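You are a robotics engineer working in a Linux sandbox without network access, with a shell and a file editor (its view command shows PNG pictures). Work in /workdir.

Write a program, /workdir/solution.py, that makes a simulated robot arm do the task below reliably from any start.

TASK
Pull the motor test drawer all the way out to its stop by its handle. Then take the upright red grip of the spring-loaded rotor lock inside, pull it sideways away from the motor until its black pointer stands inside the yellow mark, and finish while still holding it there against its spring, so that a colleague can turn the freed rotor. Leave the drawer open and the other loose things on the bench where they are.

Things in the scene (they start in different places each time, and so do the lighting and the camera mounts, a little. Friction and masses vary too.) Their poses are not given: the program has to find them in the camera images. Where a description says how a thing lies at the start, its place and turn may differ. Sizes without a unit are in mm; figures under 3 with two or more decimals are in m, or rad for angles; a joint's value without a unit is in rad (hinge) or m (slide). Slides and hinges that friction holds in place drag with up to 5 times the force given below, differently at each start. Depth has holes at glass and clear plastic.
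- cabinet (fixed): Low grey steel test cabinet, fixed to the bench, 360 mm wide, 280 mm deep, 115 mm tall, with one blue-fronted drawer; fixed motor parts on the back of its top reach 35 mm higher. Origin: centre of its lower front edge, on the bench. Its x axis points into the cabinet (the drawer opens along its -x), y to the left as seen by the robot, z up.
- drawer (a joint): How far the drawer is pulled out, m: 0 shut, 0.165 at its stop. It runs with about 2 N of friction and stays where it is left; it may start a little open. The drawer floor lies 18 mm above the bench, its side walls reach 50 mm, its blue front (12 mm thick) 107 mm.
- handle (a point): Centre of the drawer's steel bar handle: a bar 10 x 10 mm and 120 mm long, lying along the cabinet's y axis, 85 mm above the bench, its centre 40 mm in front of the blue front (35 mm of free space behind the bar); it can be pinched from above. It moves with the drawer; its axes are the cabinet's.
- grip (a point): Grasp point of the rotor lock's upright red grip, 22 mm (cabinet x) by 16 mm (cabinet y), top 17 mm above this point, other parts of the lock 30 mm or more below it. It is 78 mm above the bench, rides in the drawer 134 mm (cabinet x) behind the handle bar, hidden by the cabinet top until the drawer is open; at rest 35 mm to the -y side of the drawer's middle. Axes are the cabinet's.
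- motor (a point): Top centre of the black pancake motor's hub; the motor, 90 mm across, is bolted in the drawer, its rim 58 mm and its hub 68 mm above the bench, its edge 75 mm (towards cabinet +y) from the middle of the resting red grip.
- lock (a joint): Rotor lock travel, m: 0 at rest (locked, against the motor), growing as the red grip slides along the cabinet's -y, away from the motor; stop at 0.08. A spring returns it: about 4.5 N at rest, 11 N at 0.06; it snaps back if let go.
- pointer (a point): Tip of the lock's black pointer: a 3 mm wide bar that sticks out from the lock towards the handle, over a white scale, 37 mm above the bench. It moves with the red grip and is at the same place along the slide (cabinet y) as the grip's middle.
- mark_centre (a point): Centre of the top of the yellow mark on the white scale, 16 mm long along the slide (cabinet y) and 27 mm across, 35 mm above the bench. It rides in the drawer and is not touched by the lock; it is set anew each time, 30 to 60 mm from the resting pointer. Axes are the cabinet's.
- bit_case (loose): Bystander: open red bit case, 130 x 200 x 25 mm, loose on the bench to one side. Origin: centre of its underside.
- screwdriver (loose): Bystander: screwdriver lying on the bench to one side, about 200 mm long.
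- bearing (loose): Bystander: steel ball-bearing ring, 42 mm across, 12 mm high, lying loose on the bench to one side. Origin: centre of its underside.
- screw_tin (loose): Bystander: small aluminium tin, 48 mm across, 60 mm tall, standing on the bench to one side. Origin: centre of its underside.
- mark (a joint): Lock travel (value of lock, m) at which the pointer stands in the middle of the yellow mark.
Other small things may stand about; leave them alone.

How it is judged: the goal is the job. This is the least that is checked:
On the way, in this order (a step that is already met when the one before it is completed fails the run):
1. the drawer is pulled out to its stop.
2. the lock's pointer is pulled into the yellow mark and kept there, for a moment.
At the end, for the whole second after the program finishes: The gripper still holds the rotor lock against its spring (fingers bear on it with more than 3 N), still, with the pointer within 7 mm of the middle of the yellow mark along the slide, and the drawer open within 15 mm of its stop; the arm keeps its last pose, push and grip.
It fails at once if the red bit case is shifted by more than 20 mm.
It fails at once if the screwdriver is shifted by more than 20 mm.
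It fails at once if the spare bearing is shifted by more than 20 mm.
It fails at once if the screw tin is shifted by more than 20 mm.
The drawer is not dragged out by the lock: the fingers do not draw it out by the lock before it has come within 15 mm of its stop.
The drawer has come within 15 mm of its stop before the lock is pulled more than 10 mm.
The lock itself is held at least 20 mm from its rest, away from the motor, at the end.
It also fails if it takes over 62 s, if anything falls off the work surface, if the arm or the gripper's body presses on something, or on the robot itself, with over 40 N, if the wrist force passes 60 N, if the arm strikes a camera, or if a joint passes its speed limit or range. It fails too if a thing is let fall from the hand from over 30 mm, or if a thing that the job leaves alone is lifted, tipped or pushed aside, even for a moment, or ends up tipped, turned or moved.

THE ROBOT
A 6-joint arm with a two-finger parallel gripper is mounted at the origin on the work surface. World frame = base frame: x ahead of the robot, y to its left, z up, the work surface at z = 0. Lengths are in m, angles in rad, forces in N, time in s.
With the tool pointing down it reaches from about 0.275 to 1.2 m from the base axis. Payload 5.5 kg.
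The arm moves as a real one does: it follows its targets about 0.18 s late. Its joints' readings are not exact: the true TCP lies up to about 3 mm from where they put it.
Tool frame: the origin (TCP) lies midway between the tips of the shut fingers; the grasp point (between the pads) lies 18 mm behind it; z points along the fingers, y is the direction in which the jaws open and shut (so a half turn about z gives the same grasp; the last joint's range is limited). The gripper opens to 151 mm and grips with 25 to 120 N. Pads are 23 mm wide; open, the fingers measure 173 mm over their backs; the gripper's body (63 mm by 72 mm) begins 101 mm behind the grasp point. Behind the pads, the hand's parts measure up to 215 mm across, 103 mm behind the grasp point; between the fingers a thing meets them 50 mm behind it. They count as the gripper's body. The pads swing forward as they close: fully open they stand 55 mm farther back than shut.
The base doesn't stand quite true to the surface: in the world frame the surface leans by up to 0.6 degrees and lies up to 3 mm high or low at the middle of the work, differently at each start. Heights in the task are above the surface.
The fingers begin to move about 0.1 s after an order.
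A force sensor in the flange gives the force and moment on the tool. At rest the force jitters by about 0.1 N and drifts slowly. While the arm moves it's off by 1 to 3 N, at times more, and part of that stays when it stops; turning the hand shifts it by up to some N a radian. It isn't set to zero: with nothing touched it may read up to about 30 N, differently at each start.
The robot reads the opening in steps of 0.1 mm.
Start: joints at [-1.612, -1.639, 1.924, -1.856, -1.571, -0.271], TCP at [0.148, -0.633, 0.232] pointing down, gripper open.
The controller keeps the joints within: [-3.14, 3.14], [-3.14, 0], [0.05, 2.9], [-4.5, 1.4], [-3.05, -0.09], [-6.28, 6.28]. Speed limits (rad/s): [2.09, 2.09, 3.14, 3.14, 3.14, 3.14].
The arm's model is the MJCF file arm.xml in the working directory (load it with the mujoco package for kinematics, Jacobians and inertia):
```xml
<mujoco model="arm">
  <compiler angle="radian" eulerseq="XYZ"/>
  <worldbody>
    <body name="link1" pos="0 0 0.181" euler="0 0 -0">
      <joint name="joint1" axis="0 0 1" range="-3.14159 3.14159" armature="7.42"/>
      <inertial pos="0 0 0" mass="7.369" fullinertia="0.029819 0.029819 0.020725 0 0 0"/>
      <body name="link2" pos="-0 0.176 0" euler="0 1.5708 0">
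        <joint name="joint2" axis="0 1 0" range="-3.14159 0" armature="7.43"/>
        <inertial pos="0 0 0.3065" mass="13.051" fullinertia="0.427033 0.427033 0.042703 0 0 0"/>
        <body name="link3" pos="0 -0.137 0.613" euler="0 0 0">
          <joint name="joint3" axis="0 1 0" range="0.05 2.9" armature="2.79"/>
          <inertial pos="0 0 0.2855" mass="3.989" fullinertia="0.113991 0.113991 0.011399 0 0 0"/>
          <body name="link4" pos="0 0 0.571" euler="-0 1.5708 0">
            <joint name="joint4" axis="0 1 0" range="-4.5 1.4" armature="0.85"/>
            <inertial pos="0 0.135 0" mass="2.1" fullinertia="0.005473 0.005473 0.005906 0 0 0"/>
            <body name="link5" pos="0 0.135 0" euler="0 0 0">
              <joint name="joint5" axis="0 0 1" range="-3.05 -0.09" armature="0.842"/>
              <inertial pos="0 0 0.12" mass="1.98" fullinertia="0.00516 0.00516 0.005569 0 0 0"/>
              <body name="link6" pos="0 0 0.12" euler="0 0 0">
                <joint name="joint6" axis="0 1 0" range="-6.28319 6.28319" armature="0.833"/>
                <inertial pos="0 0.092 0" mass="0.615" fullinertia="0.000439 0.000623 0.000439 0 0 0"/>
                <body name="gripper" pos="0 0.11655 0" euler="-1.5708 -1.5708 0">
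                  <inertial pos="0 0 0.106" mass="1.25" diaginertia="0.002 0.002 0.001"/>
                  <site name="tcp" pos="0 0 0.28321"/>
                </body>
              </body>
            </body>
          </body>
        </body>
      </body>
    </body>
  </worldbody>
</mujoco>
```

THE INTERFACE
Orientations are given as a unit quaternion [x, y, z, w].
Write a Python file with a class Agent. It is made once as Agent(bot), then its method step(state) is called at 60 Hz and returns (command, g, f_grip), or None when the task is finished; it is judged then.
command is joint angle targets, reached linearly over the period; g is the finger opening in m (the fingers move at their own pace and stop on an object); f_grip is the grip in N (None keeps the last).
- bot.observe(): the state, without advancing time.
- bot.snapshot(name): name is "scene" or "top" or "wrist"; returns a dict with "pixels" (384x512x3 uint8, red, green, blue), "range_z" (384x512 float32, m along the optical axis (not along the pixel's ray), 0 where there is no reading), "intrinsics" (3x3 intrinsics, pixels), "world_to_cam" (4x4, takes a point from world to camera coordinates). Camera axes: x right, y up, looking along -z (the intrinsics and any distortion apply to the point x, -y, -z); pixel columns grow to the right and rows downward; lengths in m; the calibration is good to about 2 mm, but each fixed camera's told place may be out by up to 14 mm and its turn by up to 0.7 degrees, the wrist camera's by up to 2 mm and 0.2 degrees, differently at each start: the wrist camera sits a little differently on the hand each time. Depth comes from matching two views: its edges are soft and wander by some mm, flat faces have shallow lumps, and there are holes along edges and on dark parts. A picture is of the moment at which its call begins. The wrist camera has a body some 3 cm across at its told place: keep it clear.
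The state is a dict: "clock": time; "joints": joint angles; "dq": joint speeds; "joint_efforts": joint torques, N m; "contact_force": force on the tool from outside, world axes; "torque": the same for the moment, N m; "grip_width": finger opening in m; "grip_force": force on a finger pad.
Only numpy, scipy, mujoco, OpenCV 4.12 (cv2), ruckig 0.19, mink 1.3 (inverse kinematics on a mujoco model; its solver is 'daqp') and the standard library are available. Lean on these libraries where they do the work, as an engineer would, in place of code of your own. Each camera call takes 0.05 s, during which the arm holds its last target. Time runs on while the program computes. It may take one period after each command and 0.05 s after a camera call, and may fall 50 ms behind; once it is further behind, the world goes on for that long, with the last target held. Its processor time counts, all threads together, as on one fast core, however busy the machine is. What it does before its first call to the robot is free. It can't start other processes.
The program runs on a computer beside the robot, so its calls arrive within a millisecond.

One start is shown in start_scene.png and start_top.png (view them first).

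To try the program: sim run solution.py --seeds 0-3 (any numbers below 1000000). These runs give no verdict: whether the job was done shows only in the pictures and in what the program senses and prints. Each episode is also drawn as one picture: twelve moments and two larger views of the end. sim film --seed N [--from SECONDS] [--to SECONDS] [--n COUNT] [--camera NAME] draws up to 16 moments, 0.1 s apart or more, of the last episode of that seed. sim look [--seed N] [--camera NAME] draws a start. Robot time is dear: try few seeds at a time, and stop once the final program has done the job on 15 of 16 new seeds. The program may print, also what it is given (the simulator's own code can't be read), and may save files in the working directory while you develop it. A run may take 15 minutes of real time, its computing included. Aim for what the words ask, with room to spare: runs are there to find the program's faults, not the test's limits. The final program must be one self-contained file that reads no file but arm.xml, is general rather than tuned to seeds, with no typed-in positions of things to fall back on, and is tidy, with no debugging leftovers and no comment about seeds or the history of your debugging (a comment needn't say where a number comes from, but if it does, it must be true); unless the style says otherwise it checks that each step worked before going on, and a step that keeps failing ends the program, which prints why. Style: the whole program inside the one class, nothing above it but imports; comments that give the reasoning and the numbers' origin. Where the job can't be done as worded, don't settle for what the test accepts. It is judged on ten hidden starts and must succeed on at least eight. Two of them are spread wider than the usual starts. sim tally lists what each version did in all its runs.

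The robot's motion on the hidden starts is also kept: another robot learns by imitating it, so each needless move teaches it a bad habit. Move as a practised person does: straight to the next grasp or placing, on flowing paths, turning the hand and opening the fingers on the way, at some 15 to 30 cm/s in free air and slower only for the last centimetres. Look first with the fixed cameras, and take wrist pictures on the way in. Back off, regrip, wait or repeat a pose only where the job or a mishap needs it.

View /workdir/start_scene.png

View /workdir/start_top.png

```bash
cd /workdir; ls -la; sim --help; nproc; python -V
```

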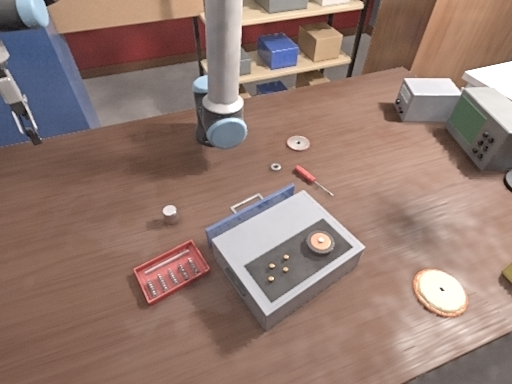

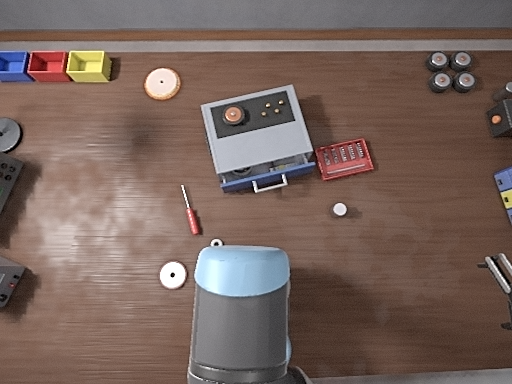

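```text
total 556
drwxr-xr-x  3 agent agent   4096 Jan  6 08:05 .
drwxr-xr-x 23 root  root    4096 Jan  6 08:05 ..
-rw-r--r--  1 agent agent   1917 Jan  1  1970 arm.xml
drwxr-xr-x  2 agent agent   4096 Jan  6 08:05 pics
-rw-r--r--  1 agent agent 263189 Jan  1  1970 start_scene.png
-rw-r--r--  1 agent agent 283622 Jan  1  1970 start_top.png
usage: sim [-h] {run,look,film,tally} ...

positional arguments:
  {run,look,film,tally}

options:
  -h, --help            show this help message and exit
4
Python 3.13.15
```

```bash
cd /workdir; for c in run look film tally; do sim $c --help; done; ls pics; for s in 1 2 3 4 5 6; do sim look --seed $s; done; ls pics
```

```text
usage: sim run [-h] [--seeds SEEDS] [--film] program

positional arguments:
  program

options:
  -h, --help     show this help message and exit
  --seeds SEEDS
  --film
usage: sim look [-h] [--seed SEED] [--camera CAMERA]

options:
  -h, --help       show this help message and exit
  --seed SEED
  --camera CAMERA
usage: sim film [-h] [--seed SEED] [--from START] [--to STOP] [--n N]
                [--camera CAMERA]

options:
  -h, --help       show this help message and exit
  --seed SEED
  --from START
  --to STOP
  --n N
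  --camera CAMERA
usage: sim tally [-h] [program]

positional arguments:
  program

options:
  -h, --help  show this help message and exit
picture: /workdir/pics/look_1.png
picture: /workdir/pics/look_2.png
picture: /workdir/pics/look_3.png
picture: /workdir/pics/look_4.png
picture: /workdir/pics/look_5.png
picture: /workdir/pics/look_6.png
look_1.png
look_2.png
look_3.png
look_4.png
look_5.png
look_6.png
```

```bash
cd /workdir; python -c "
import cv2,numpy as np
I=[cv2.imread(f'pics/look_{i}.png') for i in range(1,7)]
print(I[0].shape)
cv2.imwrite('m.png',np.vstack([np.hstack(I[i:i+2]) for i in (0,2,4)]))"
```

View /workdir/m.png

```text
(384, 512, 3)
```

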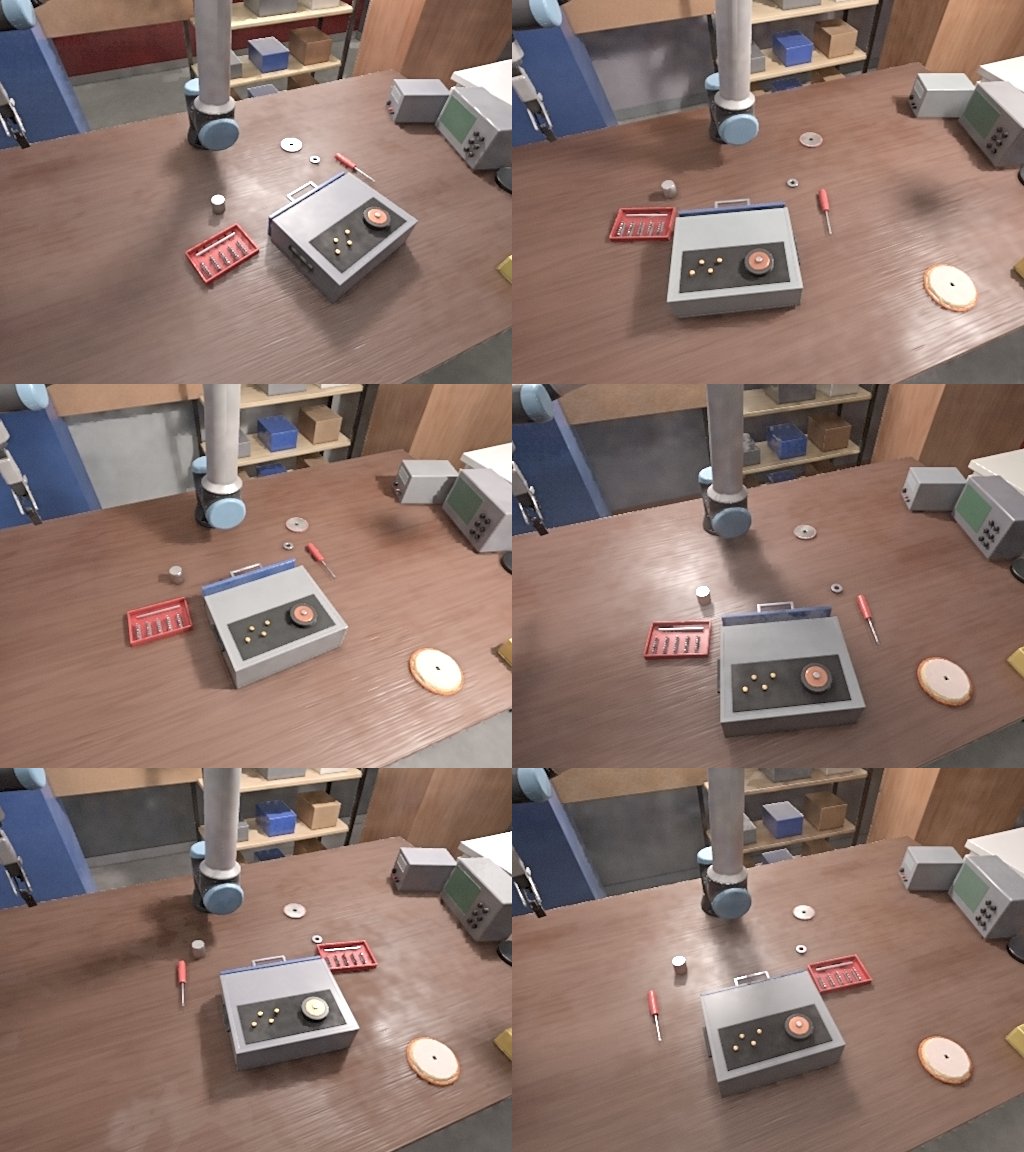

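```bash
cd /workdir; mkdir -p dev data; cat > dev/dump.py <<'E'
import numpy as np, pickle, time
class Agent:
    def __init__(s,bot):
        s.bot=bot
    def step(s,st):
        d={n:s.bot.snapshot(n) for n in ('top','scene','wrist')}
        d['state']=st
        pickle.dump(d,open('/workdir/data/start_%d.pkl'%(time.time()*1000),'wb'))
        print(st)
        for n in ('top','scene','wrist'):
            print(n,d[n].keys(),d[n]['intrinsics'],np.linalg.inv(d[n]['world_to_cam']).round(3))
        return None
E
sim run dev/dump.py --seeds 0-5 | head -80; ls data pics
```

```text
seed 0: ran (1.45 s)
  peaks (forces smoothed over 0.04 s; joint_speed as a share of its limit): {'wrist_N': 0.05, 'joint_speed': 0.0}
  printed:
    {'clock': 0.0, 'joints': array([-1.61200146, -1.63870065,  1.92420299, -1.85629959, -1.57079825,
           -0.27100395]), 'dq': array([ 2.46008074e-04, -5.00236844e-04, -1.33710209e-03, -2.62460573e-05,
           -1.69663985e-03,  4.35181482e-04]), 'joint_efforts': array([-1.46277235e-01, -3.95987510e+01, -4.72992795e+01, -4.56844125e+00,
            1.28522918e-02,  8.72340284e-03]), 'contact_force': array([  4.19238438,   7.61192447, -12.72153269]), 'torque': array([ 0.26558698, -0.01847485,  0.07695587]), 'grip_force': 0.0, 'grip_width': 0.150756}
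    top dict_keys(['pixels', 'range_z', 'intrinsics', 'world_to_cam']) [[319.39351813   0.         255.01326563]
     [  0.         319.39351813 191.71855928]
     [  0.           0.           1.        ]] [[-0.029  0.974 -0.226  0.222]
     [-1.    -0.03  -0.002  0.003]
     [-0.008  0.226  0.974  1.22 ]
     [ 0.     0.     0.     1.   ]]
    scene dict_keys(['pixels', 'range_z', 'intrinsics', 'world_to_cam']) [[320.81070038   0.         251.92922691]
     [  0.         320.81070038 192.80996204]
     [  0.           0.           1.        ]] [[ 0.347 -0.696  0.629  1.195]
     [ 0.938  0.248 -0.242 -0.257]
     [ 0.013  0.674  0.739  0.94 ]
     [ 0.     0.     0.     1.   ]]
    wrist dict_keys(['pixels', 'range_z', 'intrinsics', 'world_to_cam']) [[268.32784765   0.         252.61245603]
     [  0.         268.32784765 190.87879984]
     [  0.           0.           1.        ]] [[-0.974  0.214  0.08   0.155]
     [-0.228 -0.912 -0.342 -0.73 ]
     [ 0.    -0.351  0.936  0.455]
     [ 0.     0.     0.     1.   ]]
seed 1: ran (1.45 s)
  peaks (forces smoothed over 0.04 s; joint_speed as a share of its limit): {'wrist_N': 0.03, 'joint_speed': 0.0}
  printed:
    {'clock': 0.0, 'joints': array([-1.61199975, -1.63869893,  1.92420016, -1.85630137, -1.57079785,
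           -0.27099899]), 'dq': array([-0.00011129,  0.00023388, -0.00022348, -0.00056911,  0.00090757,
            0.00063816]), 'joint_efforts': array([ 3.93633046e-01, -4.01628760e+01, -4.71870904e+01, -4.54499332e+00,
            6.15622372e-02,  2.03751648e-02]), 'contact_force': array([ 1.01036763, -7.57454634, -3.28899587]), 'torque': array([ 0.02066308, -0.00523559,  0.02577521]), 'grip_force': 0.0, 'grip_width': 0.150756}
    top dict_keys(['pixels', 'range_z', 'intrinsics', 'world_to_cam']) [[319.39351813   0.         255.01326563]
     [  0.         319.39351813 191.71855928]
     [  0.           0.           1.        ]] [[-0.038  0.973 -0.226  0.205]
     [-0.999 -0.04  -0.005  0.024]
     [-0.014  0.226  0.974  1.235]
     [ 0.     0.     0.     1.   ]]
    scene dict_keys(['pixels', 'range_z', 'intrinsics', 'world_to_cam']) [[320.81070038   0.         251.92922691]
     [  0.         320.81070038 192.80996204]
     [  0.           0.           1.        ]] [[ 0.373 -0.67   0.642  1.208]
     [ 0.928  0.264 -0.263 -0.271]
     [ 0.007  0.694  0.72   0.887]
     [ 0.     0.     0.     1.   ]]
    wrist dict_keys(['pixels', 'range_z', 'intrinsics', 'world_to_cam']) [[268.32784765   0.         252.61245603]
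     [  0.         268.32784765 190.87879984]
     [  0.           0.           1.        ]] [[-0.974  0.214  0.08   0.155]
     [-0.228 -0.912 -0.342 -0.73 ]
     [ 0.    -0.351  0.936  0.455]
     [ 0.     0.     0.     1.   ]]
seed 2: ran (1.45 s)
  peaks (forces smoothed over 0.04 s; joint_speed as a share of its limit): {'wrist_N': 0.06, 'joint_speed': 0.0}
  printed:
    {'clock': 0.0, 'joints': array([-1.61199707, -1.63869879,  1.92420165, -1.85629984, -1.57079979,
           -0.27099758]), 'dq': array([-0.00036548, -0.00045516, -0.00028723,  0.00092249, -0.0006666 ,
           -0.00042826]), 'joint_efforts': array([-2.70994453e-01, -3.95253293e+01, -4.73221579e+01, -4.57374910e+00,
            9.10651007e-03, -1.56474938e-02]), 'contact_force': array([ -0.3174397 ,  -2.6250225 , -11.00187101]), 'torque': array([ 0.0431679 , -0.16937769,  0.03982787]), 'grip_force': 0.0, 'grip_width': 0.150756}
    top dict_keys(['pixels', 'range_z', 'intrinsics', 'world_to_cam']) [[319.39351813   0.         255.01326563]
     [  0.         319.39351813 191.71855928]
     [  0.           0.           1.        ]] [[-0.093  0.968 -0.235  0.211]
     [-0.996 -0.092  0.016  0.028]
     [-0.007  0.235  0.972  1.246]
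     [ 0.     0.     0.     1.   ]]
    scene dict_keys(['pixels', 'range_z', 'intrinsics', 'world_to_cam']) [[320.81070038   0.         251.92922691]
     [  0.         320.81070038 192.80996204]
     [  0.           0.           1.        ]] [[ 0.339 -0.695  0.634  1.21 ]
     [ 0.941  0.252 -0.227 -0.246]
     [-0.002  0.673  0.74   0.915]
     [ 0.     0.     0.     1.   ]]
    wrist dict_keys(['pixels', 'range_z', 'intrinsics', 'world_to_cam']) [[268.32784765   0.         252.61245603]
     [  0.         268.32784765 190.87879984]
     [  0.           0.           1.        ]] [[-0.974  0.214  0.08   0.155]
     [-0.228 -0.912 -0.342 -0.73 ]
     [ 0.    -0.351  0.936  0.455]
     [ 0.     0.     0.     1.   ]]
seed 3: ran (1.45 s)
  peaks (forces smoothed over 0.04 s; joint_speed as a share of its limit): {'wrist_N': 0.06, 'joint_speed': 0.0}
  printed:
    {'clock': 0.0, 'joints': array([-1.61199907, -1.63869917,  1.92419968, -1.85629992, -1.57079521,
           -0.27099994]), 'dq': array([-0.000398  ,  0.00056695, -0.00069872,  0.00106287, -0.00079384,
data:
start_1799222853599.pkl
start_1799222853699.pkl
start_1799222853861.pkl
start_1799222855088.pkl
start_1799222858887.pkl
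start_1799222859380.pkl

pics:
look_1.png
look_2.png
look_3.png
look_4.png
look_5.png
look_6.png
```

```bash
cd /workdir; cat > dev/v.py <<'E'
import numpy as np,pickle,glob,cv2,mujoco
def cloud(s):
    K=s['intrinsics'];T=np.linalg.inv(s['world_to_cam']);z=s['range_z']
    v,u=np.indices(z.shape)
    P=np.stack([(u-K[0,2])/K[0,0]*z,-(v-K[1,2])/K[1,1]*z,-z],-1)@T[:3,:3].T+T[:3,3]
    P[z==0]=np.nan
    return P
def hm(P,lo=-.01,hi=.16):
    h=np.nan_to_num((P[...,2]-lo)/(hi-lo));o=cv2.applyColorMap((h.clip(0,1)*255).astype('u1'),cv2.COLORMAP_TURBO);o[np.isnan(P[...,2])]=0;return o
if __name__=='__main__':
    R=[]
    for f in sorted(glob.glob('data/start*'))[:3]:
        d=pickle.load(open(f,'rb'))
        R.append(np.hstack([d['top']['pixels'][...,::-1],hm(cloud(d['top'])),hm(cloud(d['scene'])),d['wrist']['pixels'][...,::-1]]))
    cv2.imwrite('m.png',np.vstack(R))
    m=mujoco.MjModel.from_xml_path('arm.xml');D=mujoco.MjData(m);D.qpos[:]=d['state']['joints'];mujoco.mj_kinematics(m,D)
    T=np.eye(4);T[:3,:3]=D.site_xmat[0].reshape(3,3);T[:3,3]=D.site_xpos[0]
    print(T.round(3));print((np.linalg.inv(T)@np.linalg.inv(d['wrist']['world_to_cam'])).round(4))
E
python dev/v.py
```

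View /workdir/m.png

```text
[[ 0.228 -0.974 -0.     0.148]
 [-0.974 -0.228  0.    -0.633]
 [-0.     0.    -1.     0.232]
 [ 0.     0.     0.     1.   ]]
[[ 4.000e-04  9.364e-01  3.510e-01  9.570e-02]
 [ 1.000e+00 -3.000e-04 -4.000e-04  1.510e-02]
 [-2.000e-04  3.510e-01 -9.364e-01 -2.231e-01]
 [ 0.000e+00  0.000e+00  0.000e+00  1.000e+00]]
```

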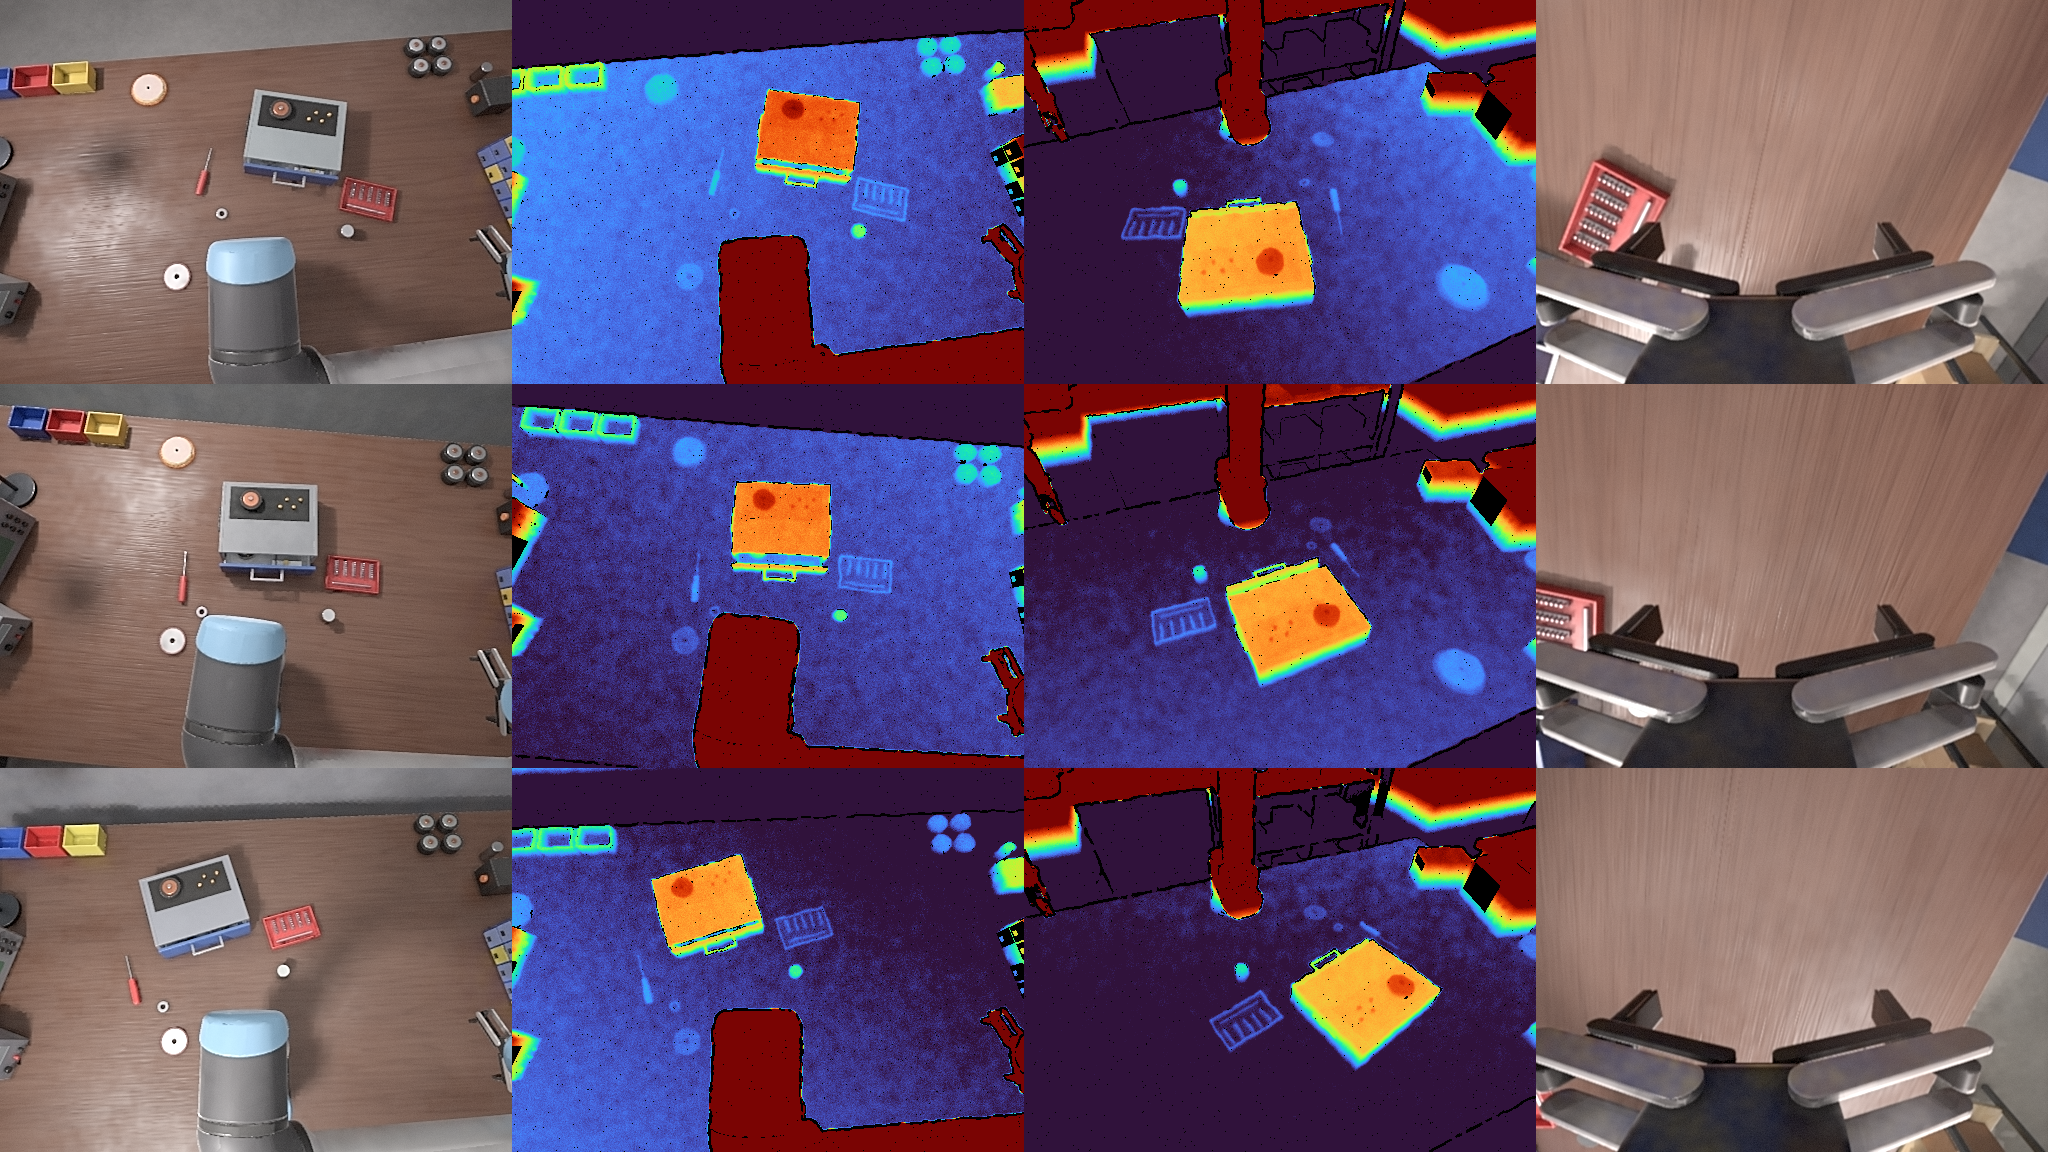

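```bash
cd /workdir; cat > dev/p1.py <<'E'
import cv2, mink, mujoco, numpy as np, ruckig, pickle
class Agent:
    DT=1/60
    def __init__(self,bot):
        self.bot=bot
        self.model=mujoco.MjModel.from_xml_path('arm.xml')
        self.arm=mink.Configuration(self.model)
        self.task=mink.FrameTask('tcp','site',1.0,1.0)
        self.job=self.run(); self.g=.15; self.strokes=[]; self.log=[]
    def step(self,st):
        self.state=st; self.now=st['clock']
        if next(self.job,'end')=='end': return None
        p=self.origin.copy()
        for t0,tr,d in self.strokes:
            p+=d*tr.at_time(min(max(self.now-t0,0),tr.duration))[0][0]
        c,s=np.cos(p[3]),np.sin(p[3])
        self.task.set_target(mink.SE3.from_rotation_and_translation(mink.SO3.from_matrix(np.array([[c,s,0],[s,-c,0],[0,0,-1.]])),p[:3]))
        for _ in range(2):
            self.arm.integrate_inplace(mink.solve_ik(self.arm,[self.task],1.0,'daqp',damping=1e-8,limits=[]),1.0)
        self.log.append((self.now,p,self.arm.q.copy(),st))
        return self.arm.q.copy(),self.g,None
    def stroke(self,goal,v=.28,delay=0):
        d=np.array(goal)-self.goal; self.goal=np.array(goal)
        L=max(np.linalg.norm(d[:3]),abs(d[3])*.2,1e-4)
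        i=ruckig.InputParameter(1); i.target_position=[1];i.max_velocity=[v/L];i.max_acceleration=[.8/L];i.max_jerk=[4/L]
        tr=ruckig.Trajectory(1); ruckig.Ruckig(1).calculate(i,tr)
        self.strokes.append((self.now+delay,tr,d)); return self.now+delay+tr.duration
    @staticmethod
    def cloud(s):
        K=s['intrinsics'];T=np.linalg.inv(s['world_to_cam']);z=s['range_z']
        v,u=np.indices(z.shape)
        P=np.stack([(u-K[0,2])/K[0,0]*z,-(v-K[1,2])/K[1,1]*z,-z],-1)@T[:3,:3].T+T[:3,3]
        P[z==0]=np.nan
        return P
    def coarse(self,s):
        P=self.cloud(s); Q=P[::4,::4].reshape(-1,3); Q=Q[np.abs(Q[:,2])<.05]
        A=np.c_[Q[:,:2],np.ones(len(Q))]; co=np.array([0,0,np.median(Q[:,2])])
        for tol in (.02,.008,.005):
            k=np.abs(A@co-Q[:,2])<tol; co=np.linalg.lstsq(A[k],Q[k,2],rcond=None)[0]
        h=P[...,2]-P[...,:2]@co[:2]-co[2]
        rgb=s['pixels'].astype(int); blue=(rgb[...,2]>1.25*rgb[...,0]+8)
        m=((h>.1)&(h<.165)&~blue).astype('u1')
        m=cv2.morphologyEx(m,cv2.MORPH_CLOSE,np.ones((2,2),'u1')); m=cv2.morphologyEx(m,cv2.MORPH_OPEN,np.ones((7,7),'u1'))
        n,lab,st,_=cv2.connectedComponentsWithStats(m)
        best=None
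        for i in range(1,n):
            if st[i,4]<1000: continue
            xy=P[(lab==i)&(h>.1)&(h<.165)][:,:2].astype('f4')
            c,(a,b),ang=cv2.minAreaRect(xy)
            if a>b:a,b,ang=b,a,ang+90
            e=abs(a-.28)+abs(b-.36)
            if best is None or e<best[0]: best=(e,np.array(c),np.radians(ang),a,b)
        e,c,yaw,a,b=best
        ex=np.array([np.cos(yaw),np.sin(yaw)])
        if ex@c<0: ex=-ex
        ey=np.array([-ex[1],ex[0]]); o=c+ex*(a/2-.28)
        x=(P[...,:2]-o)@ex;y=(P[...,:2]-o)@ey
        k=(np.abs(y)<.045)&(x<0)&(x>-.24)&(h>.065)&(h<.11)
        hx=np.percentile(x[k],8)+.003
        print('size',round(a,3),round(b,3),'o',o.round(3),'yaw',round(np.degrees(np.arctan2(ex[1],ex[0])),1),'hx',round(hx,3),'plane',co.round(4))
        return o,ex,hx
    def until(self,t):
        while self.now<t: yield
    def run(self):
        self.arm.update(self.state['joints']); T=self.arm.get_transform_frame_to_world('tcp','site').as_matrix()
        self.origin=np.r_[T[:3,3],np.arctan2(T[1,0],T[0,0])]; self.goal=self.origin.copy()
        pics=[self.bot.snapshot('top')]
        o,ex,hx=self.coarse(pics[0]); yaw=np.arctan2(ex[1],ex[0])
        yield
        self.g=.04
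        t=self.stroke(np.r_[o+ex*hx,.16,yaw-np.pi/2])
        for dt in (-1,-.7,-.4,-.1,.5):
            yield from self.until(t+dt)
            pics.append(self.bot.snapshot('wrist')); pics[-1]['t']=self.now; yield
        pics.append(self.bot.snapshot('scene'))
        pickle.dump((pics,self.log),open('/workdir/data/p1_%d.pkl'%(o[1]*1000),'wb'))
E
python - <<'E'
import sys,glob,pickle,time;sys.path.insert(0,'dev')
from p1 import *
a=Agent(None)
for f in sorted(glob.glob('data/start*')):
    d=pickle.load(open(f,'rb'))
    for n in('top','scene'):
        t=time.time();a.coarse(d[n]);print(n,time.time()-t)
E
sim run dev/p1.py --seeds 0-1; ls data
```

```text
size 0.277 0.362 o [ 0.574 -0.139] yaw -13.3 hx -0.067 plane [0.0061 0.0094 0.0065]
top 0.08074092864990234
size 0.292 0.362 o [ 0.564 -0.121] yaw -14.9 hx -0.083 plane [ 0.0016  0.0183 -0.0052]
scene 0.03729104995727539
size 0.277 0.361 o [ 0.539 -0.018] yaw 2.3 hx -0.083 plane [ 0.0074 -0.0048 -0.0031]
top 0.033463239669799805
size 0.279 0.365 o [ 0.542 -0.001] yaw 3.1 hx -0.095 plane [ 0.012  -0.0009 -0.0119]
scene 0.03565239906311035
size 0.274 0.358 o [0.576 0.217] yaw 15.1 hx -0.053 plane [-0.0117  0.0098  0.0015]
top 0.04971504211425781
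size 0.298 0.376 o [0.592 0.207] yaw 15.8 hx -0.069 plane [-0.0067  0.0057 -0.0073]
scene 0.03955984115600586
size 0.276 0.354 o [0.655 0.068] yaw -17.4 hx -0.051 plane [-0.0033  0.0076  0.0067]
top 0.03391742706298828
size 0.288 0.362 o [0.644 0.075] yaw -16.9 hx -0.065 plane [-0.0084  0.0143  0.0247]
scene 0.03858470916748047
size 0.274 0.358 o [0.558 0.058] yaw -8.6 hx -0.056 plane [-0.0012  0.0091 -0.0058]
top 0.03630375862121582
size 0.301 0.368 o [0.563 0.057] yaw -7.0 hx -0.071 plane [-0.0056  0.004   0.0034]
scene 0.03708338737487793
size 0.278 0.356 o [ 0.675 -0.004] yaw -14.7 hx -0.083 plane [-0.01   -0.0008  0.0016]
top 0.03339195251464844
size 0.28 0.365 o [0.679 0.005] yaw -14.3 hx -0.092 plane [-0.0122 -0.0011  0.0168]
scene 0.03873419761657715
seed 0: ran (5.58 s)
  peaks (forces smoothed over 0.04 s; joint_speed as a share of its limit): {'wrist_N': 2.13, 'joint_speed': 0.3}
  printed:
    size 0.276 0.354 o [0.655 0.068] yaw -17.4 hx -0.051 plane [-0.0033  0.0076  0.0067]
seed 1: ran (5.83 s)
  peaks (forces smoothed over 0.04 s; joint_speed as a share of its limit): {'wrist_N': 2.07, 'joint_speed': 0.35}
  printed:
    size 0.274 0.358 o [0.576 0.217] yaw 15.1 hx -0.053 plane [-0.0117  0.0098  0.0015]
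seed 0 drawn, picture: /workdir/pics/film_8_0.png
seed 1 drawn, picture: /workdir/pics/film_8_1.png
2 run
p1_217.pkl
p1_67.pkl
start_1799222853599.pkl
start_1799222853699.pkl
start_1799222853861.pkl
start_1799222855088.pkl
start_1799222858887.pkl
start_1799222859380.pkl
```

```bash
cd /workdir; python - <<'E'
import sys;sys.path.insert(0,'dev')
from v import *
R=[]
for f in sorted(glob.glob('data/p1*')):
    pics,log=pickle.load(open(f,'rb'))
    R.append(np.hstack([pics[i]['pixels'][...,::-1] for i in (1,2,3,5)]))
    R.append(np.hstack([hm(cloud(pics[i])) for i in (1,2,3,5)]))
    t=np.array([l[0] for l in log]);print([(round(t[i],2),round(d,3)) for i,d in enumerate(np.diff(t)) if d>.02])
    print(log[-1][2]-log[-1][3]['joints'],log[-1][3]['grip_width'])
    print(np.array([np.r_[l[0],l[3]['grip_width'],l[3]['contact_force']] for l in log[::15]]).round(3))
cv2.imwrite('m.png',np.vstack(R))
E
```

View /workdir/m.png

View /workdir/pics/film_8_0.png

```text
[(np.float64(0.0), np.float64(0.067)), (np.float64(2.92), np.float64(0.067)), (np.float64(3.22), np.float64(0.067)), (np.float64(3.52), np.float64(0.067)), (np.float64(3.82), np.float64(0.067))]
[ 7.51187218e-05  5.96098476e-05 -4.40487213e-05 -2.50245119e-05
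  7.85016252e-09  8.59737698e-05] 0.039984
[[ 0.     0.151  1.01  -7.575 -3.289]
 [ 0.3    0.136  0.65  -7.736 -3.197]
 [ 0.55   0.091  0.777 -8.147 -2.724]
 [ 0.8    0.05   0.736 -8.294 -3.342]
 [ 1.05   0.04   0.471 -7.989 -2.707]
 [ 1.3    0.04   0.656 -7.427 -1.807]
 [ 1.55   0.04   1.239 -6.814 -3.229]
 [ 1.8    0.04   0.339 -6.721 -2.543]
 [ 2.05   0.04   1.26  -7.301 -3.257]
 [ 2.3    0.04   1.957 -6.923 -3.123]
 [ 2.55   0.04   1.313 -7.019 -3.734]
 [ 2.8    0.04   1.04  -7.478 -2.519]
 [ 3.1    0.04   0.705 -7.912 -3.464]
 [ 3.4    0.04   1.201 -8.404 -2.858]
 [ 3.7    0.04   1.389 -7.001 -4.597]
 [ 4.     0.04   1.121 -6.559 -3.749]
 [ 4.25   0.04   1.108 -7.338 -3.881]]
[(np.float64(0.0), np.float64(0.067)), (np.float64(2.67), np.float64(0.067)), (np.float64(2.97), np.float64(0.067)), (np.float64(3.27), np.float64(0.067)), (np.float64(3.57), np.float64(0.067))]
[ 7.58319900e-05  5.74038572e-05 -4.49876573e-05 -1.77250415e-05
 -3.01565391e-07  1.31097969e-04] 0.039984
[[  0.      0.151   4.192   7.612 -12.722]
 [  0.3     0.136   3.442   6.681 -12.541]
 [  0.55    0.091   3.077   6.589 -13.619]
 [  0.8     0.05    3.575   7.575 -13.332]
 [  1.05    0.04    4.352   7.474 -12.976]
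 [  1.3     0.04    3.519   7.306 -12.968]
 [  1.55    0.04    4.743   7.945 -12.874]
 [  1.8     0.04    4.64    7.323 -13.207]
 [  2.05    0.04    6.42    7.037 -12.845]
 [  2.3     0.04    5.191   8.186 -12.394]
 [  2.55    0.04    5.748   6.836 -13.017]
 [  2.85    0.04    5.829   5.407 -12.399]
 [  3.15    0.04    6.231   6.532 -13.522]
 [  3.45    0.04    6.232   7.24  -11.837]
 [  3.75    0.04    6.673   7.259 -13.796]
 [  4.      0.04    5.794   6.706 -12.898]]
```

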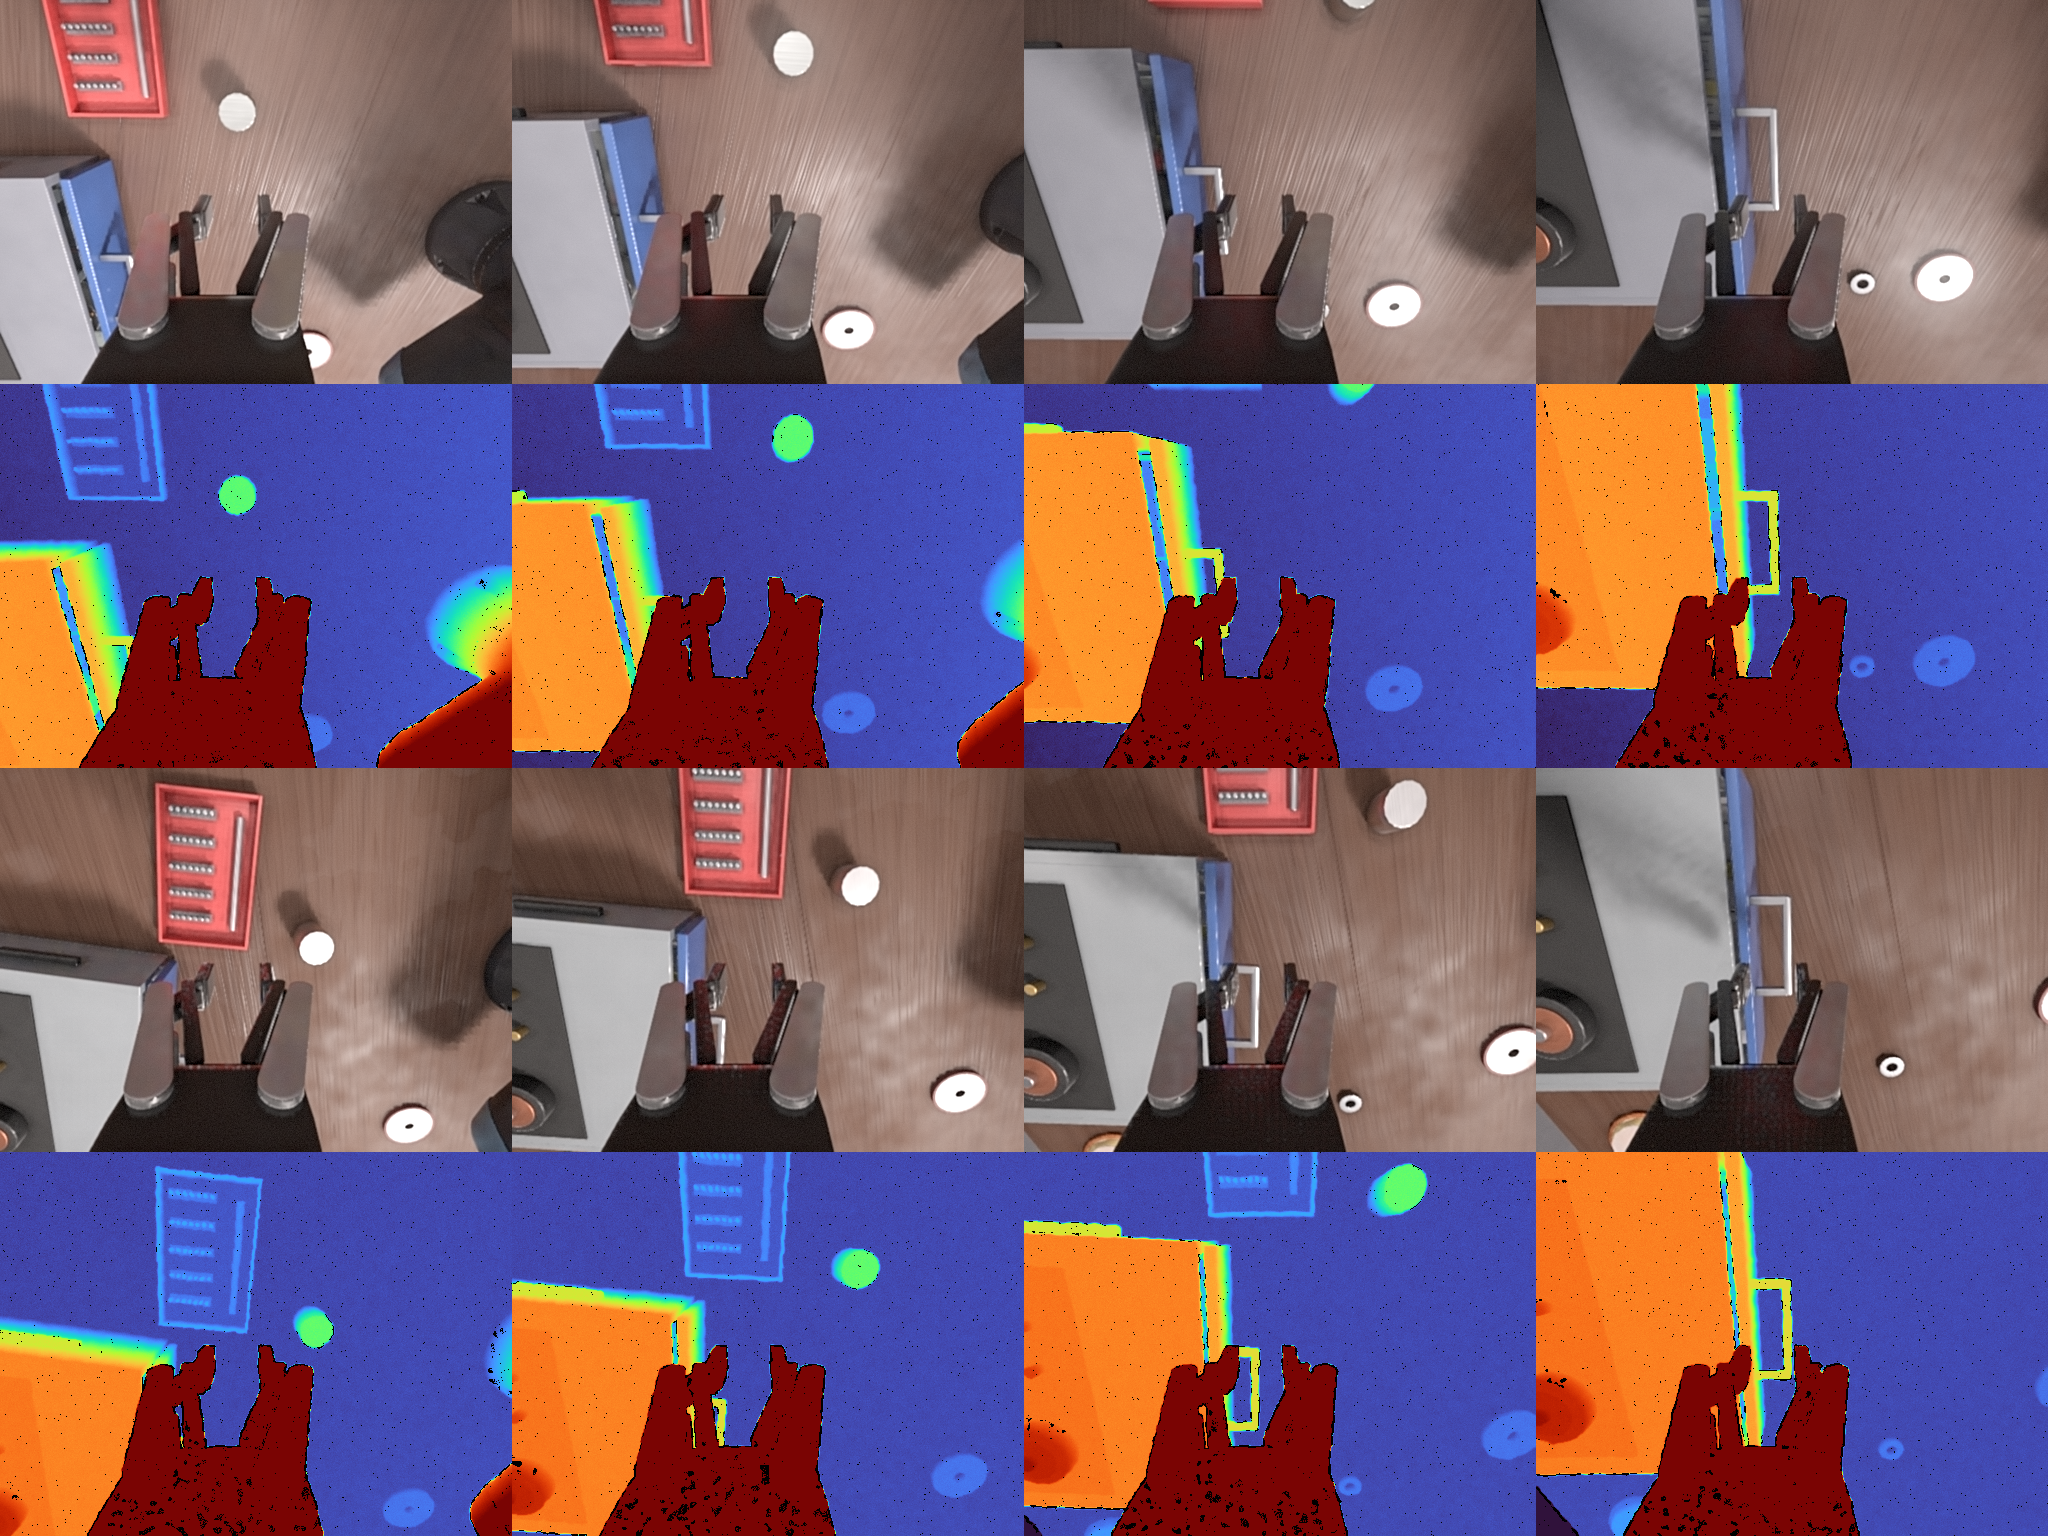

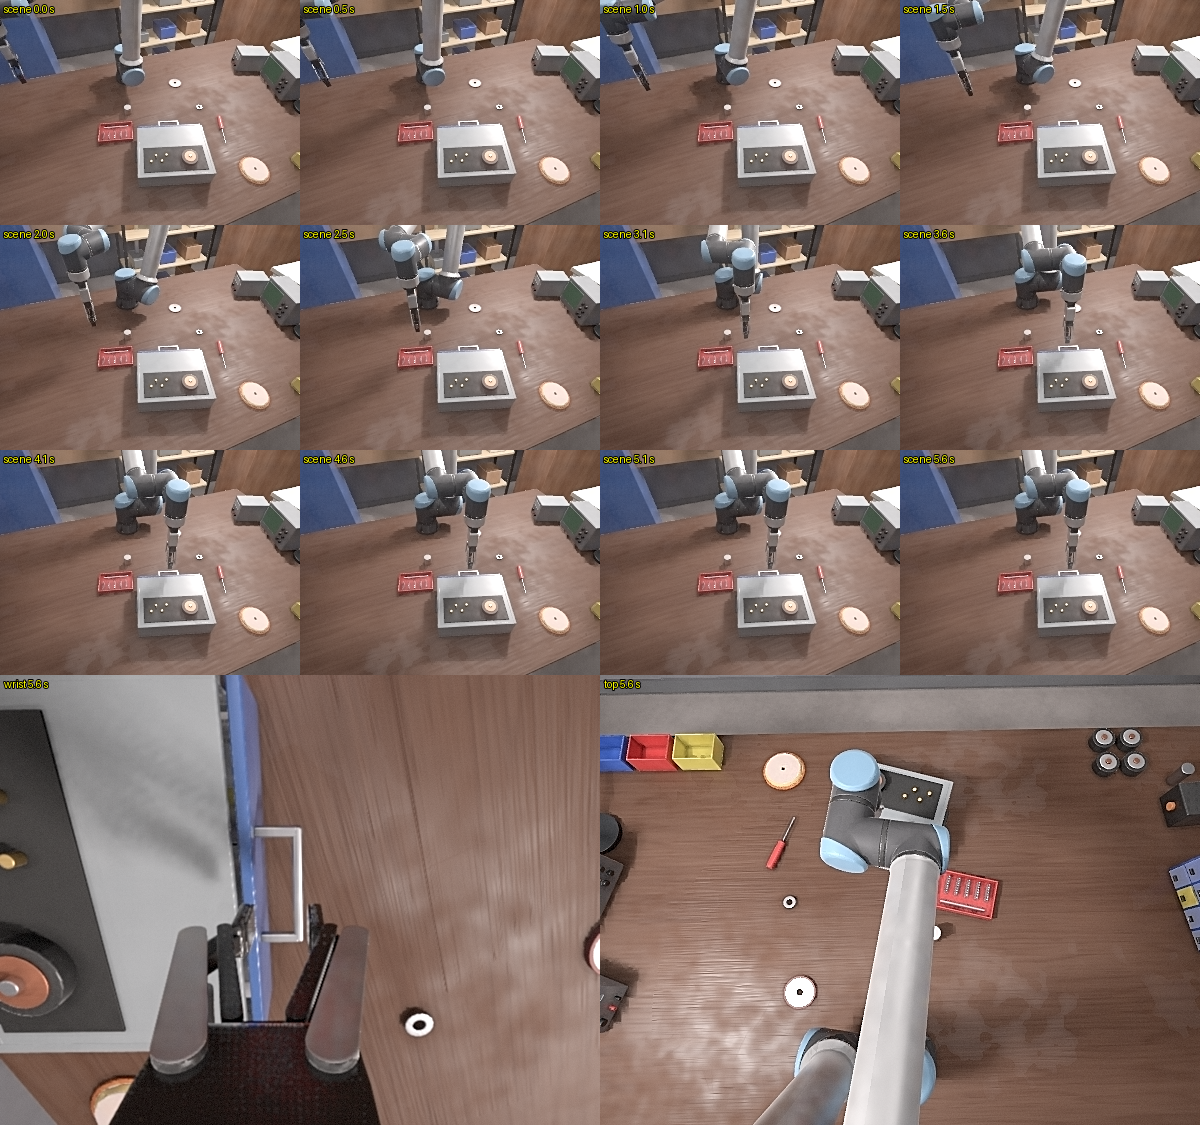

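```bash
cd /workdir; cat > dev/a.py <<'E'
import sys;sys.path.insert(0,'dev')
from v import *
m=mujoco.MjModel.from_xml_path('arm.xml');D=mujoco.MjData(m)
def fk(q):
    D.qpos[:]=q;mujoco.mj_kinematics(m,D)
    T=np.eye(4);T[:3,:3]=D.site_xmat[0].reshape(3,3);T[:3,3]=D.site_xpos[0];return T
def ortho(P,rgb,o,ex,x0,x1,y0,y1,s=2000):
    ey=np.array([-ex[1],ex[0]]);k=np.isfinite(P[...,2]);Q=P[k];C=rgb[k][:,::-1];i=np.argsort(Q[:,2]);Q=Q[i];C=C[i]
    x=(Q[:,:2]-o)@ex;y=(Q[:,:2]-o)@ey
    im=np.zeros((int((x1-x0)*s),int((y1-y0)*s),3),'u1')
    r=((x1-x)*s).astype(int);c=((y1-y)*s).astype(int);k=(r>=0)&(r<im.shape[0]-1)&(c>=0)&(c<im.shape[1]-1)
    for a in(0,1):
      for b in(0,1): im[r[k]+a,c[k]+b]=C[k]
    return im
if __name__=='__main__':
  for f in sorted(glob.glob('data/p1*')):
    pics,log=pickle.load(open(f,'rb'))
    T=fk(log[-1][3]['joints']);P=cloud(pics[5]).reshape(-1,3);P=P[np.isfinite(P[:,0])];Q=(P-T[:3,3])@T[:3,:3]
    Q=Q[(P[:,2]>.153)&(abs(Q[:,0])<.04)&(abs(Q[:,1])<.1)]
    for z in np.arange(0,-.11,-.005):
        k=(Q[:,2]<z)&(Q[:,2]>z-.005)
        if k.sum()>5: print(round(z,3),k.sum(),np.percentile(Q[k,1],[1,99]).round(4),np.percentile(Q[k,0],[99]).round(4))
    ex=np.array([np.cos(log[-1][1][3]+np.pi/2),np.sin(log[-1][1][3]+np.pi/2)]);ey=np.array([-ex[1],ex[0]]);o=log[-1][1][:2]
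    for p in pics[2:6]:
        P=cloud(p);x=(P[...,:2]-o)@ex;y=(P[...,:2]-o)@ey;z=P[...,2]
        k=(z>.078)&(z<.1)&(abs(x)<.02)&(abs(y)<.1)
        kk=k&(abs(y)<.04)
        if kk.sum()>10:print(p['t'],kk.sum(),np.percentile(x[kk],[2,50,98]).round(4),np.percentile(y[k],[1,99]).round(4),np.percentile(z[kk],[10,50,90]).round(4),np.nanmedian(z[(abs(z)<.01)&(abs(x)<.1)&(abs(y)<.1)]).round(4),np.nanmedian(z[(abs(z-.115)<.01)&(abs(x)<.15)&(abs(y)<.1)]).round(4))
    t=np.array([l[0] for l in log]);A=np.array([fk(l[3]['joints'])[:3,3] for l in log])
    print((np.linalg.norm(np.diff(A,axis=0),axis=1)/np.diff(t))[140:].round(2))
E
python dev/a.py
```

```text
0.0 26 [-0.0321  0.0375] [0.0097]
-0.005 41 [-0.058   0.0282] [0.0116]
-0.01 72 [-0.0399  0.0408] [0.0125]
-0.015 86 [-0.0356  0.0368] [0.013]
-0.02 88 [-0.0482  0.0301] [0.0126]
-0.025 95 [-0.0489  0.0396] [0.0127]
-0.03 124 [-0.0704  0.0326] [0.0125]
-0.035 186 [-0.0524  0.0386] [0.0123]
-0.04 261 [-0.0436  0.0414] [0.013]
-0.045 228 [-0.0434  0.0366] [0.0138]
-0.05 143 [-0.0524  0.0364] [0.0158]
-0.055 170 [-0.0587  0.0516] [0.0179]
-0.06 214 [-0.0597  0.0526] [0.0204]
-0.065 397 [-0.0517  0.0501] [0.0212]
-0.07 373 [-0.053   0.0502] [0.0214]
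-0.075 386 [-0.0523  0.0489] [0.0215]
-0.08 434 [-0.05    0.0479] [0.0214]
-0.085 455 [-0.0479  0.046 ] [0.0213]
-0.09 501 [-0.048   0.0454] [0.0212]
-0.095 522 [-0.0457  0.0436] [0.0212]
-0.1 567 [-0.0442  0.0424] [0.0212]
-0.105 585 [-0.0437  0.0409] [0.0212]
3.5167 87 [-0.006   0.0009  0.0064] [-0.0801  0.0399] [0.085  0.0894 0.0909] 0.0005 0.1135
3.8167 544 [-0.0027  0.002   0.0181] [-0.0794  0.0382] [0.0851 0.0893 0.0905] 0.0006 0.1137
4.4167 557 [-0.0027  0.0021  0.0176] [-0.0787  0.0411] [0.0843 0.0895 0.0906] 0.0007 0.1138
[0.28 0.28 0.28 0.28 0.28 0.28 0.28 0.28 0.28 0.28 0.28 0.28 0.28 0.28
 0.28 0.28 0.28 0.28 0.28 0.28 0.28 0.28 0.28 0.28 0.28 0.28 0.28 0.28
 0.28 0.28 0.28 0.28 0.27 0.24 0.22 0.23 0.25 0.27 0.29 0.29 0.29 0.3
 0.3  0.3  0.3  0.29 0.29 0.28 0.25 0.23 0.24 0.26 0.28 0.29 0.29 0.3
 0.3  0.3  0.3  0.3  0.29 0.29 0.28 0.24 0.22 0.22 0.23 0.23 0.24 0.23
 0.22 0.21 0.2  0.19 0.18 0.16 0.15 0.12 0.09 0.08 0.07 0.06 0.05 0.05
 0.04 0.03 0.03 0.02 0.02 0.02 0.01 0.01 0.01 0.01 0.01 0.01 0.01 0.
 0.   0.   0.   0.   0.   0.   0.   0.   0.   0.   0.   0.  ]
0.0 31 [-0.053   0.0307] [0.0106]
-0.005 40 [-0.0527  0.0401] [0.012]
-0.01 81 [-0.0416  0.0352] [0.0125]
-0.015 93 [-0.0448  0.0331] [0.0124]
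-0.02 94 [-0.0358  0.0327] [0.0124]
-0.025 109 [-0.0507  0.0608] [0.0122]
-0.03 114 [-0.0455  0.0572] [0.0121]
-0.035 191 [-0.0442  0.039 ] [0.012]
-0.04 279 [-0.0405  0.0437] [0.0122]
-0.045 211 [-0.0468  0.0571] [0.0129]
-0.05 140 [-0.051   0.0533] [0.016]
-0.055 160 [-0.0556  0.0538] [0.0174]
-0.06 210 [-0.0534  0.0487] [0.0202]
-0.065 385 [-0.0507  0.0522] [0.0208]
-0.07 366 [-0.0495  0.0513] [0.0209]
-0.075 371 [-0.0486  0.0502] [0.0208]
-0.08 393 [-0.0472  0.0485] [0.021]
-0.085 427 [-0.0462  0.048 ] [0.0209]
-0.09 474 [-0.0449  0.0467] [0.0209]
-0.095 508 [-0.0438  0.0453] [0.0208]
-0.1 557 [-0.0432  0.0439] [0.0208]
-0.105 575 [-0.0407  0.0432] [0.021]
2.9667 192 [-0.0179 -0.0143 -0.0075] [-0.0606  0.0101] [0.0832 0.0924 0.0937] 0.003 0.1175
3.2667 367 [-0.0182 -0.0138 -0.0079] [-0.0596  0.0635] [0.0833 0.0924 0.0936] 0.0031 0.1177
3.5667 475 [-0.0174 -0.0135 -0.0086] [-0.0587  0.0627] [0.0818 0.0924 0.0936] 0.0032 0.1179
4.1667 516 [-0.0181 -0.0134 -0.0085] [-0.0582  0.0616] [0.0824 0.0926 0.0937] 0.0033 0.118
[0.28 0.28 0.28 0.28 0.28 0.28 0.28 0.28 0.28 0.28 0.28 0.28 0.28 0.28
 0.28 0.28 0.28 0.27 0.24 0.22 0.23 0.25 0.27 0.29 0.29 0.29 0.3  0.3
 0.3  0.3  0.29 0.29 0.28 0.24 0.23 0.24 0.26 0.28 0.29 0.29 0.3  0.3
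 0.3  0.3  0.3  0.29 0.29 0.28 0.24 0.22 0.22 0.23 0.24 0.24 0.24 0.23
 0.22 0.21 0.2  0.19 0.17 0.16 0.13 0.09 0.08 0.07 0.06 0.06 0.05 0.04
 0.04 0.03 0.03 0.02 0.02 0.02 0.01 0.01 0.01 0.01 0.01 0.01 0.   0.
 0.   0.   0.   0.   0.   0.   0.   0.   0.   0.   0.  ]
```

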